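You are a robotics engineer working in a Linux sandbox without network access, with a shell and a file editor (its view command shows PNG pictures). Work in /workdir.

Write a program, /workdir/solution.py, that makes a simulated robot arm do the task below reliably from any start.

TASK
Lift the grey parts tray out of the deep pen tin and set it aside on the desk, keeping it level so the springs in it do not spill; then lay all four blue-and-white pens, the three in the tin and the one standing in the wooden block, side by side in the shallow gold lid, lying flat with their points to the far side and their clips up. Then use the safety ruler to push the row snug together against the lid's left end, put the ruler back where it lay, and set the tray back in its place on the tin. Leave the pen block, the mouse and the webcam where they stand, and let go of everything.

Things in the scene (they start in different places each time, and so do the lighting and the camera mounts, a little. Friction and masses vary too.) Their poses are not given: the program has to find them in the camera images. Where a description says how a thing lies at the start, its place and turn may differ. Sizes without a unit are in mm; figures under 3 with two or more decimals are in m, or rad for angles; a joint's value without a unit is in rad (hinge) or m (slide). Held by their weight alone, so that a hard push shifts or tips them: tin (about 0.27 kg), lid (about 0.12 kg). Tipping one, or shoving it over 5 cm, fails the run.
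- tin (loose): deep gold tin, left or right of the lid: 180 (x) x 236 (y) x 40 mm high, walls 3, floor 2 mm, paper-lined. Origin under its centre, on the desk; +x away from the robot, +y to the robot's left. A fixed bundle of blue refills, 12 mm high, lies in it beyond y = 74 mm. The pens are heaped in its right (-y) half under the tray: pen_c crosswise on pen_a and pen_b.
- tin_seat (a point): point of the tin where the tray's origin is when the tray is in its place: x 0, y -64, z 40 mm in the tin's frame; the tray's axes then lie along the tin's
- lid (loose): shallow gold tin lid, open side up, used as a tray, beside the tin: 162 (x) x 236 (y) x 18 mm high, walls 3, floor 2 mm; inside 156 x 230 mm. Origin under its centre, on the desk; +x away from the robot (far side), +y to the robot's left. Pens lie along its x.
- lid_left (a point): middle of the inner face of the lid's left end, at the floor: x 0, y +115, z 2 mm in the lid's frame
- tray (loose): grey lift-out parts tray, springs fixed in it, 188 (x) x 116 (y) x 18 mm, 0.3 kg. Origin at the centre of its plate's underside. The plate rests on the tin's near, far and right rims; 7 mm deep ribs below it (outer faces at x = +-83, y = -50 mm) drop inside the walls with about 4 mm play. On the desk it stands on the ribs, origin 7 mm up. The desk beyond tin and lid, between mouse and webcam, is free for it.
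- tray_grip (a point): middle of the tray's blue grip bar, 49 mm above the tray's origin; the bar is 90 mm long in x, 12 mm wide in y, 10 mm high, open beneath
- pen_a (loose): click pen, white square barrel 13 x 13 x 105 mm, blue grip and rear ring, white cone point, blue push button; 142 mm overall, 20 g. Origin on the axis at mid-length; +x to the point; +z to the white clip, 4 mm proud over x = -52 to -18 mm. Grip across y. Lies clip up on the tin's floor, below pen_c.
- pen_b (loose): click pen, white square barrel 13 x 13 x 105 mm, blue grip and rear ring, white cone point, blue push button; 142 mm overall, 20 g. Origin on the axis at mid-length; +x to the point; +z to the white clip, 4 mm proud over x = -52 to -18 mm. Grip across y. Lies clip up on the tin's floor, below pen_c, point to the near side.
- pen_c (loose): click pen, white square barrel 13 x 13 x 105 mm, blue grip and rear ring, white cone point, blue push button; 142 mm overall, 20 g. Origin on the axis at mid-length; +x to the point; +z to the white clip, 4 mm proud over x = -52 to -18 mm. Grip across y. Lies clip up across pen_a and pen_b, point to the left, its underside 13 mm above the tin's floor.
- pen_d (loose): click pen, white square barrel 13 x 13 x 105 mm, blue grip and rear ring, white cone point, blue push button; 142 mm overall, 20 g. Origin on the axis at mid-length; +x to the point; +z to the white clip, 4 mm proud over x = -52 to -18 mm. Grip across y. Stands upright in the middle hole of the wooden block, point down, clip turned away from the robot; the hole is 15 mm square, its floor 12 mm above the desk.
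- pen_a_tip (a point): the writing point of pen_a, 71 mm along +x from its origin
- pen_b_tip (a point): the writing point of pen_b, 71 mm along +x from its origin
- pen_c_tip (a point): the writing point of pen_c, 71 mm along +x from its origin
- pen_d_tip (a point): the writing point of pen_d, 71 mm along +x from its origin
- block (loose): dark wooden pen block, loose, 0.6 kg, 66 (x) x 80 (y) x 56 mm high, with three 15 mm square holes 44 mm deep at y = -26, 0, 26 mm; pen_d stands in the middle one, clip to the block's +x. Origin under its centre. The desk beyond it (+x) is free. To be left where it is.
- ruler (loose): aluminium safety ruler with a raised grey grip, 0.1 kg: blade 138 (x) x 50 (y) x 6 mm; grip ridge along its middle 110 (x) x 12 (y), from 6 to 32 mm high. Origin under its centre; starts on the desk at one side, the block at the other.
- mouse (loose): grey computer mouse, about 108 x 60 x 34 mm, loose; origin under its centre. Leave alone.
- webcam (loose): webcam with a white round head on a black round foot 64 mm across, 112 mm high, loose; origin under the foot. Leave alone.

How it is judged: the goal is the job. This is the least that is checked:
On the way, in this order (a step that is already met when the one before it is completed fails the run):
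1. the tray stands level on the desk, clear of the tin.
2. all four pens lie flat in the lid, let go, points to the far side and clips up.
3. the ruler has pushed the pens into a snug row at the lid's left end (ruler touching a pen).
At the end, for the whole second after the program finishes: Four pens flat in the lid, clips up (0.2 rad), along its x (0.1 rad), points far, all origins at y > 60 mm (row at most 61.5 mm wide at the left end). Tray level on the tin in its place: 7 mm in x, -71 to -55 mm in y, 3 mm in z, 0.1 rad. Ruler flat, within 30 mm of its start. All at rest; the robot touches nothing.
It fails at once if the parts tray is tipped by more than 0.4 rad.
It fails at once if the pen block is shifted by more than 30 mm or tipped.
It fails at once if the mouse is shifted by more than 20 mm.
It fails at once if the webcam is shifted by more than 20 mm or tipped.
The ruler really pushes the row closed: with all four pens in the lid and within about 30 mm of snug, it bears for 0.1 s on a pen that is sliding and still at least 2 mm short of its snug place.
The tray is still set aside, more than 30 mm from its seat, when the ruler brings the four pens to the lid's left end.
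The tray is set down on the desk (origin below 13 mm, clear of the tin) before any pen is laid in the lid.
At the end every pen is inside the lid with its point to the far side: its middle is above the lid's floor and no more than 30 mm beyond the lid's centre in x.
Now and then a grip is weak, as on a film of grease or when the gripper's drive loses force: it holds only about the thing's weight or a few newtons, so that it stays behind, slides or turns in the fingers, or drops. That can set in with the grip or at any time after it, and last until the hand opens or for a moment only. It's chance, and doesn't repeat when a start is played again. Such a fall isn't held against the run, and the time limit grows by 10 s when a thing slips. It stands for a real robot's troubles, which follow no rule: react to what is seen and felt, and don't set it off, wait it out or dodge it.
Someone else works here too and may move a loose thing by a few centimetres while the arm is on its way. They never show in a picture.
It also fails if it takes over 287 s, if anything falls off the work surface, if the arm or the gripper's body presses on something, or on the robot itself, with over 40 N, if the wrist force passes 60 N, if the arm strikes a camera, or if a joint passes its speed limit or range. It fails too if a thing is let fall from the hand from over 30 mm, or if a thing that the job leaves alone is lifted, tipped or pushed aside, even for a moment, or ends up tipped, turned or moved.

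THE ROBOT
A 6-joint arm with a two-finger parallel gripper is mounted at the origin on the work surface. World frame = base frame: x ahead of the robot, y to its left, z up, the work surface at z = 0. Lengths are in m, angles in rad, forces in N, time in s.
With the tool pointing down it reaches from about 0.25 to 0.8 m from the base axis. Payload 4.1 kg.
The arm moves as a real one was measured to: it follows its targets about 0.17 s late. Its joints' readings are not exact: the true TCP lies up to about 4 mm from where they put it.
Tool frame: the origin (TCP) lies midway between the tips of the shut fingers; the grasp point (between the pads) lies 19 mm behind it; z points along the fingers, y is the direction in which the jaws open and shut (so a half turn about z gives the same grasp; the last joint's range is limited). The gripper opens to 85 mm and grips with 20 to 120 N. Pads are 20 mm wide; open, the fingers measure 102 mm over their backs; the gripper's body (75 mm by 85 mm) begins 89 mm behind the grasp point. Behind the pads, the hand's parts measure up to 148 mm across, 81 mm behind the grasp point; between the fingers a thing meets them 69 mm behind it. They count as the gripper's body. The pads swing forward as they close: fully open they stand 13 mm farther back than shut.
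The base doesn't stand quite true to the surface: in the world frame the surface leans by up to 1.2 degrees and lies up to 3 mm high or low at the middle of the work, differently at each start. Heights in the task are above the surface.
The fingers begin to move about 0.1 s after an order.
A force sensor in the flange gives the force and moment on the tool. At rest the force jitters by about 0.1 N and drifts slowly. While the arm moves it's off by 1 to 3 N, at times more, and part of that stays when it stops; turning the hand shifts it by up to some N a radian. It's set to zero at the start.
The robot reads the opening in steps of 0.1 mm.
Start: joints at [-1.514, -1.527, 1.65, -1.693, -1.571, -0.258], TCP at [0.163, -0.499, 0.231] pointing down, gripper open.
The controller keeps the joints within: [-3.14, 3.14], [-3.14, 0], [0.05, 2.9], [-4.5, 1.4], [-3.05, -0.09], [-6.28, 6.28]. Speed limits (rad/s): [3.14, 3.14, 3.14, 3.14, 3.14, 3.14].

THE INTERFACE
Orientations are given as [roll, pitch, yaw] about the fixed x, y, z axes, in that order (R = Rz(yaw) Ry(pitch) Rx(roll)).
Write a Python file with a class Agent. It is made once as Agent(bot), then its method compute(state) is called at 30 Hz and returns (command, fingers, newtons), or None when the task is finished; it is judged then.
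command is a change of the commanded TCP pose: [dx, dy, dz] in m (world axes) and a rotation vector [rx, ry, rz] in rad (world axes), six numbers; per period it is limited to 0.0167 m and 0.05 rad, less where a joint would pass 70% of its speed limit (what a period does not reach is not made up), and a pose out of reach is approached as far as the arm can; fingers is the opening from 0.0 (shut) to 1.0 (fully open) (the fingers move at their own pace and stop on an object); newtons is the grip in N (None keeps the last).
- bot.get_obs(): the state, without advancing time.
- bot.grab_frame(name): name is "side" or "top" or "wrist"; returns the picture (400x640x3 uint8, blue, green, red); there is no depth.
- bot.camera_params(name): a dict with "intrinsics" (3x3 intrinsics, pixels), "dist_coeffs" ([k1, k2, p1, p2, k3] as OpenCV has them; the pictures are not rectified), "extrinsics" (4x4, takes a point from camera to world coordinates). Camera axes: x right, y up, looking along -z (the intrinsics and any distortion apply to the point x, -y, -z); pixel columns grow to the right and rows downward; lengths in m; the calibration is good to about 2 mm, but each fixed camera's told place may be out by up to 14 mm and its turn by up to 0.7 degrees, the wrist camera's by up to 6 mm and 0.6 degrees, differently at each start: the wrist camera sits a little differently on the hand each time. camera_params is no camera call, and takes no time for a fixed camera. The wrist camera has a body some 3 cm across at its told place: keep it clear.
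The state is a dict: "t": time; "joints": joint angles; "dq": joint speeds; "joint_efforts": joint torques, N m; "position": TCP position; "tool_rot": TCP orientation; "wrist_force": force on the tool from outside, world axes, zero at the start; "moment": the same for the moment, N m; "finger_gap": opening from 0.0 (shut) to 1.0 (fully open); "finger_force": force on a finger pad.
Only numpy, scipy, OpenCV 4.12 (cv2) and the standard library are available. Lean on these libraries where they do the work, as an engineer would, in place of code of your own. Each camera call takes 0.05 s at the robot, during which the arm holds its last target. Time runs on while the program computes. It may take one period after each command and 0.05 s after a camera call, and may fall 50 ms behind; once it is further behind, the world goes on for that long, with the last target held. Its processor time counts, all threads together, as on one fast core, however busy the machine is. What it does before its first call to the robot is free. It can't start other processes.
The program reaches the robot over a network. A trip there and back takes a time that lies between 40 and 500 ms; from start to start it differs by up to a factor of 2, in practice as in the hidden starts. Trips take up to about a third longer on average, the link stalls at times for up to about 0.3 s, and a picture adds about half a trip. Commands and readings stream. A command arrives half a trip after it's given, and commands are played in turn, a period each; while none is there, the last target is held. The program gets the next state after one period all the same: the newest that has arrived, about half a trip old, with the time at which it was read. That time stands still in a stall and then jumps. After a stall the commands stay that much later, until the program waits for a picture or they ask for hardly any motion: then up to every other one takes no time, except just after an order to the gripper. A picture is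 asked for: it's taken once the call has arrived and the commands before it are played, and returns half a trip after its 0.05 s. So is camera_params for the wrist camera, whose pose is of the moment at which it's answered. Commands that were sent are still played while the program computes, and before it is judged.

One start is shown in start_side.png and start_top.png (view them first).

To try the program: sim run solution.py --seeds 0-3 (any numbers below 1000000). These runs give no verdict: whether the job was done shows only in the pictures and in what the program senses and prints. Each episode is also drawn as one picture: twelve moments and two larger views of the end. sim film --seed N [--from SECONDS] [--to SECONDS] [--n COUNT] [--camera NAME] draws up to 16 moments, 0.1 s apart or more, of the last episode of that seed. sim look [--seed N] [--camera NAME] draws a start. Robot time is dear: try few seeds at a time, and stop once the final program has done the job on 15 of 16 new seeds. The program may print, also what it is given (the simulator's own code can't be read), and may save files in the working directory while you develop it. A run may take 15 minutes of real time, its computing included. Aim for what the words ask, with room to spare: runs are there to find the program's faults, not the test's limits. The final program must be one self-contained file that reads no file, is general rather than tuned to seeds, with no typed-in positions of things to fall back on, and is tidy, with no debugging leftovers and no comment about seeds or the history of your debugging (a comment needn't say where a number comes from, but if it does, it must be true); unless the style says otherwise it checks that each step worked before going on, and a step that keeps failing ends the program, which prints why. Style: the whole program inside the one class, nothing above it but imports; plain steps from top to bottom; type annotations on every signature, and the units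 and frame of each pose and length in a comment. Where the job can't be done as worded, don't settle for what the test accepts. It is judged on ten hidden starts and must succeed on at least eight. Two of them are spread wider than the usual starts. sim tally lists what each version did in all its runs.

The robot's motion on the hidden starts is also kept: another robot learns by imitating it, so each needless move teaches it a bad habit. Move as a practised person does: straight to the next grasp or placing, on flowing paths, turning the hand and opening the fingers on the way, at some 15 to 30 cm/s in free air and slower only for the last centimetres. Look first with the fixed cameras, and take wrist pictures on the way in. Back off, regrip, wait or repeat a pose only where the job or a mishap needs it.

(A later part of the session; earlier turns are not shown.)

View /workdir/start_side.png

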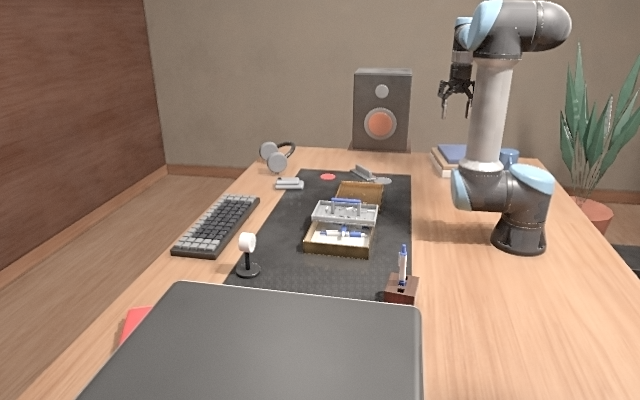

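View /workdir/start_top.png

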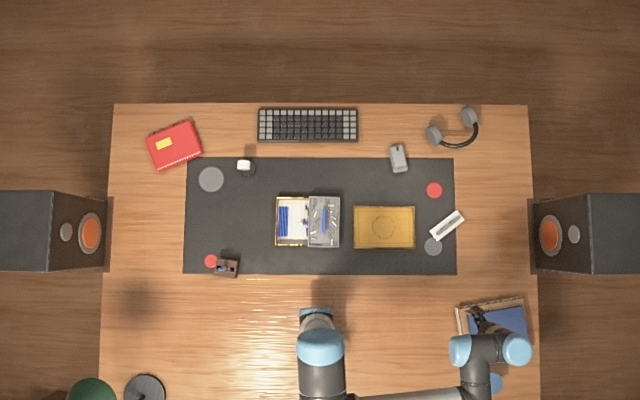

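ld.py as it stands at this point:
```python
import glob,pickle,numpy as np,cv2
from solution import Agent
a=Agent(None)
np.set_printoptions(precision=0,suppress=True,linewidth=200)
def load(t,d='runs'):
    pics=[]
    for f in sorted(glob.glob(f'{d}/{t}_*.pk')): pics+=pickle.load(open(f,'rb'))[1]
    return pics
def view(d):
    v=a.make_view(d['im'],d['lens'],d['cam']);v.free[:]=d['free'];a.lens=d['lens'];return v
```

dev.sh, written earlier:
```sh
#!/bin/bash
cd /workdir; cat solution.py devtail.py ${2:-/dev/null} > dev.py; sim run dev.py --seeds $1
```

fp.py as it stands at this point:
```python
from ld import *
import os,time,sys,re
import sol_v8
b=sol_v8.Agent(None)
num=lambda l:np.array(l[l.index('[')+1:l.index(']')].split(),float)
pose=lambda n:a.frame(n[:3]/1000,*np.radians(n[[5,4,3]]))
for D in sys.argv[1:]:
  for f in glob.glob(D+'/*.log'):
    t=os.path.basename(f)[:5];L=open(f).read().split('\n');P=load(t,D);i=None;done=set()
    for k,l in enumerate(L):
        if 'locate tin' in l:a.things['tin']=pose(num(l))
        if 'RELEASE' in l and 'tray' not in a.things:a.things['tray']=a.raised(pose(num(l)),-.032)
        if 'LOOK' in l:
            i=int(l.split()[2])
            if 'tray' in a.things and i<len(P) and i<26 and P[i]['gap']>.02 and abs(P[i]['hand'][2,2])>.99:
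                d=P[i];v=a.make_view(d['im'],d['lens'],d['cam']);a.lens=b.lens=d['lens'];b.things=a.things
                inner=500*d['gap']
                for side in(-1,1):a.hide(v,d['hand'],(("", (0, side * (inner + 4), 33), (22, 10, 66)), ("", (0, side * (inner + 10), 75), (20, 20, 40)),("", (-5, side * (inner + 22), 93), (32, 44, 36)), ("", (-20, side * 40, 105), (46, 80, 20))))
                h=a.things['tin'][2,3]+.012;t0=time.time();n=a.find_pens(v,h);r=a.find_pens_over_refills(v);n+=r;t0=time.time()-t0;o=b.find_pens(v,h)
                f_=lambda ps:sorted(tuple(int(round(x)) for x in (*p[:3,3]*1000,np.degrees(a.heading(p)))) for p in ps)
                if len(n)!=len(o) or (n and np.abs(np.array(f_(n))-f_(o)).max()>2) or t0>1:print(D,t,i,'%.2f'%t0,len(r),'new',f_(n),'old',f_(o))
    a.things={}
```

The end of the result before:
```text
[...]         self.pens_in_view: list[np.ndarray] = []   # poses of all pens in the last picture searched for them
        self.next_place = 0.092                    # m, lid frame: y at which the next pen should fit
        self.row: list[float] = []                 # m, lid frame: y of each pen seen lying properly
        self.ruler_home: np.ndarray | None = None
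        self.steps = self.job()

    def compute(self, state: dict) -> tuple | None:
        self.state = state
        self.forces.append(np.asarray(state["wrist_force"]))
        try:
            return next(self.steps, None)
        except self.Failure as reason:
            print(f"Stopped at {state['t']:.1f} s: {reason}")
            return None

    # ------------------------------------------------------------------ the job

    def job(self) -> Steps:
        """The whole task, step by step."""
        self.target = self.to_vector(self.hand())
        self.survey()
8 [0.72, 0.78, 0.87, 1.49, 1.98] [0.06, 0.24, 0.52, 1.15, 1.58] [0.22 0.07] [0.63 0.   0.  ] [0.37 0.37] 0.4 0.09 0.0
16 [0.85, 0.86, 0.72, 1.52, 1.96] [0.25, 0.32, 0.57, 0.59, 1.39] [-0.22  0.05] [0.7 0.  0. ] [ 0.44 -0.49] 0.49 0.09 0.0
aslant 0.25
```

```bash
cd /workdir && rm -f runs/*; cat > z.py <<'E'
_B3=Agent
class Agent(_B3):
    def finger_room(s,pen,x):
        r=super().finger_room(pen,x)
        return (0.,r[1]) if s.next_place<.09 and not getattr(s,'drawn',0) else r
    def draw_pen_aside(s,*a):
        s.drawn=1;yield from super().draw_pen_aside(*a)
E
./dev.sh 26-27 z.py; grep -h "choose_pen\|EXAMINE" runs/*.log
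```

```text
seed 26: ran (82.94 s, 2.25 s of it while the program computed)
  peaks (forces smoothed over 0.04 s; joint_speed as a share of its limit): {'wrist_N': 15.7, 'joint_speed': 0.57}
  printed:
    tag 44966
    23.2 examine [ 525.3 -231.1    8.4   -0.    -0.6    3.7] 0
    draw aside
    ['  67.1 ROW [ 70.2 108.9  95.4  83. ] 0', '  74.5 SEAT [-218.1  -63.9    7.5    0.2    0.2    0.2]', '  81.4 SEAT [  1.1 -61.7  38.9  -0.3  -0.1  -0. ]'] ['-1.0', '0.2', '-0.4']
seed 27: ran (87.37 s, 2.41 s of it while the program computed)
  peaks (forces smoothed over 0.04 s; joint_speed as a share of its limit): {'wrist_N': 11.71, 'joint_speed': 0.56}; upsets: ['lid was moved 32 mm at 2.8 s']
  printed:
    tag 02015
    27.8 examine [530.8 279.3  13.8  -0.   -5.7   5.9] 0
    draw aside
    ['  71.6 ROW [108.9  70.   82.3  95.7] 0', '  78.2 SEAT [-214.8  -99.8    5.    -0.7   -0.     0.2]', '  85.8 SEAT [  0.9 -61.7  38.2   0.3   0.3  -0.1]'] ['-10.1', '0.4', '-2.0']
seed 26 drawn, picture: /workdir/pics/film_49_26.png
seed 27 drawn, picture: /workdir/pics/film_49_27.png
2 run
  17.5    fit choose_pen  [530.3 240.5  29.3   0.    0.   94.3] 1.0
  25.8    fit choose_pen  [531.1 278.7  16.4   0.    0.    5.4] 0.98
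  27.8 EXAMINE [530.8 279.3  13.8  -0.   -5.7   5.9] 0
  32.5    fit choose_pen  [529.7 293.1  16.5   0.    0.    3.7] 0.93
  41.7    fit choose_pen  [ 523.7  211.9   15.6    0.     0.  -178.5] 0.97
  12.1    fit choose_pen  [ 526.2 -195.1   23.6    0.     0.   102.5] 1.0
  21.3    fit choose_pen  [ 525.6 -230.9   11.4    0.     0.     3.5] 0.99
  23.2 EXAMINE [ 525.3 -231.1    8.4   -0.    -0.6    3.7] 0
  28.2    fit choose_pen  [ 524.6 -216.1   11.4    0.     0.     3.3] 0.99
  37.9    fit choose_pen  [ 522.4 -161.4   10.3    0.     0.   176.1] 0.96
```

```bash
cd /workdir && sed -n 8,24p runs/02015.log | cut -c1-140; grep "locate tin" runs/02015.log | cut -c1-100; python3 - <<'E'
from ld import *
import os
np.set_printoptions(precision=1)
from scipy.spatial.transform import Rotation
sh=lambda p:np.r_[p[2,3]*1e3,Rotation.from_matrix(p[:3,:3]).as_euler('xyz',degrees=True)[1]]
for D in('runs','runs3','runs4','runs5'):
  for f in glob.glob(D+'/*.log'):
    t=os.path.basename(f)[:5];P=load(t,D)
    for l in open(f):
        if 'LOOK' in l:i=int(l.split()[2])
        if 'EXAMINE' in l and i<len(P):
            p=P[i]['fits'][-1][1];vs=[view(P[i-1]),view(P[i])]
            print(t,i,*[(sh(q),round(g,2)) for q,g in(a.fit(vs,m,p,(0.004, 0.003, 0.004, 0, 0.05, 0.05),(8,4,2)) for m in(a.PEN_ASLANT,a.PEN_ASLANT+a.BARREL))])
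E
```

```text
   0.0    fit calibrate_wrist_camera  [ 1.3 -4.9 -2.  -0.  -0.  -0.2] 0.72
   0.0 mount corr [ 1.3 -4.9 -2.  -0.  -0.  -0.2]
   0.0 cpu 0.32
   4.6 LOOK 2 [491.2 208.2 150.    0.    0.   -3.4] gap 36.0
   4.6    locate tray [525.5 216.9  45.8   0.6  -0.5  -1.7] True 45.8/0.99 45.8/0.99 45.8/0.99
   4.6    locate tin [527.3 281.5   7.7   0.4  -0.7  -1.6] True 7.7/1.00 7.8/1.00 7.8/1.00
   6.5 GRASP tray [525.  216.4  77.8   0.    0.   -1.7] 10.5 24
   8.5    inhand [ -0.3  -1.  -32.    0.    0.    0.4] 0.6 was [  0.   0. -32.   0.   0.   0.]
   8.5    inhand [  1.1  -1.3 -45.2   0.   -1.7   0.2] 0.7 was [  1.9  -1.  -46.5   0.   -2.9   0.4]
   8.5 LOOK 3 [308.4 187.6  84.4  -0.    0.   -1.7] gap 10.0
  14.7 RELEASE [308.9 188.8  47.5  -0.    1.7  -1.9]
  15.1 SETDOWN dz -10.1
  17.5 LOOK 4 [524.9 201.4 102.5   0.   -0.   88.4] gap 23.9
  17.5    locate tin [527.9 282.    8.5   1.   -0.8  -1.8] True 8.5/1.00 8.5/1.00 8.5/1.00
  17.5    fit match_pens  [530.1 240.7  29.6   0.    0.   94.3] 0.98
  17.5    fit match_pens  [532.2 278.9  16.8   0.    0.    5.6] 0.85
  17.5    fit match_pens  [ 523.5  210.4   11.1    0.     0.  -178.4] 0.83
   4.6    locate tin [527.3 281.5   7.7   0.4  -0.7  -1.6] True 7.7/1.00 7.8/1.00 7.8/1.00
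  17.5    locate tin [527.9 282.    8.5   1.   -0.8  -1.8] True 8.5/1.00 8.5/1.00 8.5/1.00
  25.8    locate tin [527.2 281.8   7.9   0.2  -1.   -1.8] True 7.9/1.00 7.9/1.00 7.8/1.00
  32.5    locate tin [526.9 281.6   7.9   0.2  -1.   -1.8] True 7.9/1.00 7.9/1.00 7.9/1.00
  41.7    locate tin [527.4 282.3   8.8   1.4  -0.6  -1.8] True 8.8/0.98 8.8/0.98 8.8/0.98
  82.2    locate tin [527.3 281.1   8.3   0.2  -1.   -1.8] True 8.3/1.00 8.3/1.00 8.3/1.00
  85.8    locate tin [527.  281.2   8.1   0.3  -0.8  -1.7] True 8.1/1.00 8.1/1.00 8.1/1.00
44966 7 (array([ 8.5, -0.5]), 0.86) (array([ 8.4, -0.6]), 0.86)
02015 7 (array([16.5, -1.5]), 0.78) (array([13.8, -5.6]), 0.67)
47955 13 (array([11.9, -0.5]), 0.82) (array([11.4, -0.5]), 0.8)
47955 15 (array([11.7, -0.5]), 0.77) (array([11.1, -0.1]), 0.84)
47955 17 (array([46.2, -1.4]), 0.77) (array([46.2, -1.3]), 0.79)
70296 8 (array([19.9,  8.3]), 0.76) (array([19.7,  8. ]), 0.84)
70296 10 (array([50.8,  0.3]), 0.85) (array([50.2,  0.1]), 0.82)
70296 12 (array([51.5, -0.3]), 0.7) (array([51.1, -0.2]), 0.82)
36550 13 (array([22. , 15.4]), 0.89) (array([22.1, 16.2]), 0.88)
19027 9 (array([14.2, -0.5]), 0.88) (array([14.3, -0.4]), 0.89)
00131 11 (array([ 2.8, -0.8]), 0.75) (array([ 2.7, -1.1]), 0.79)
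00131 13 (array([46.3, -1.3]), 0.71) (array([45.9, -0.4]), 0.89)
28759 11 (array([13.5, -0.5]), 0.75) (array([13.1, -0.6]), 0.76)
28759 13 (array([50.2, -1.2]), 0.88) (array([50.3, -1.3]), 0.82)
16271 5 (array([17.8, -3.2]), 0.76) (array([17.8, -1.5]), 0.81)
05843 8 (array([14.7, -1.4]), 0.8) (array([14.4, -1.5]), 0.69)
05843 10 (array([54.8, -0.4]), 0.8) (array([54.2, -0.4]), 0.78)
19027 8 (array([10.4, -0.7]), 0.87) (array([10.6, -0.3]), 0.9)
19027 10 (array([52.2, -0.8]), 0.78) (array([52.3, -0.7]), 0.71)
```

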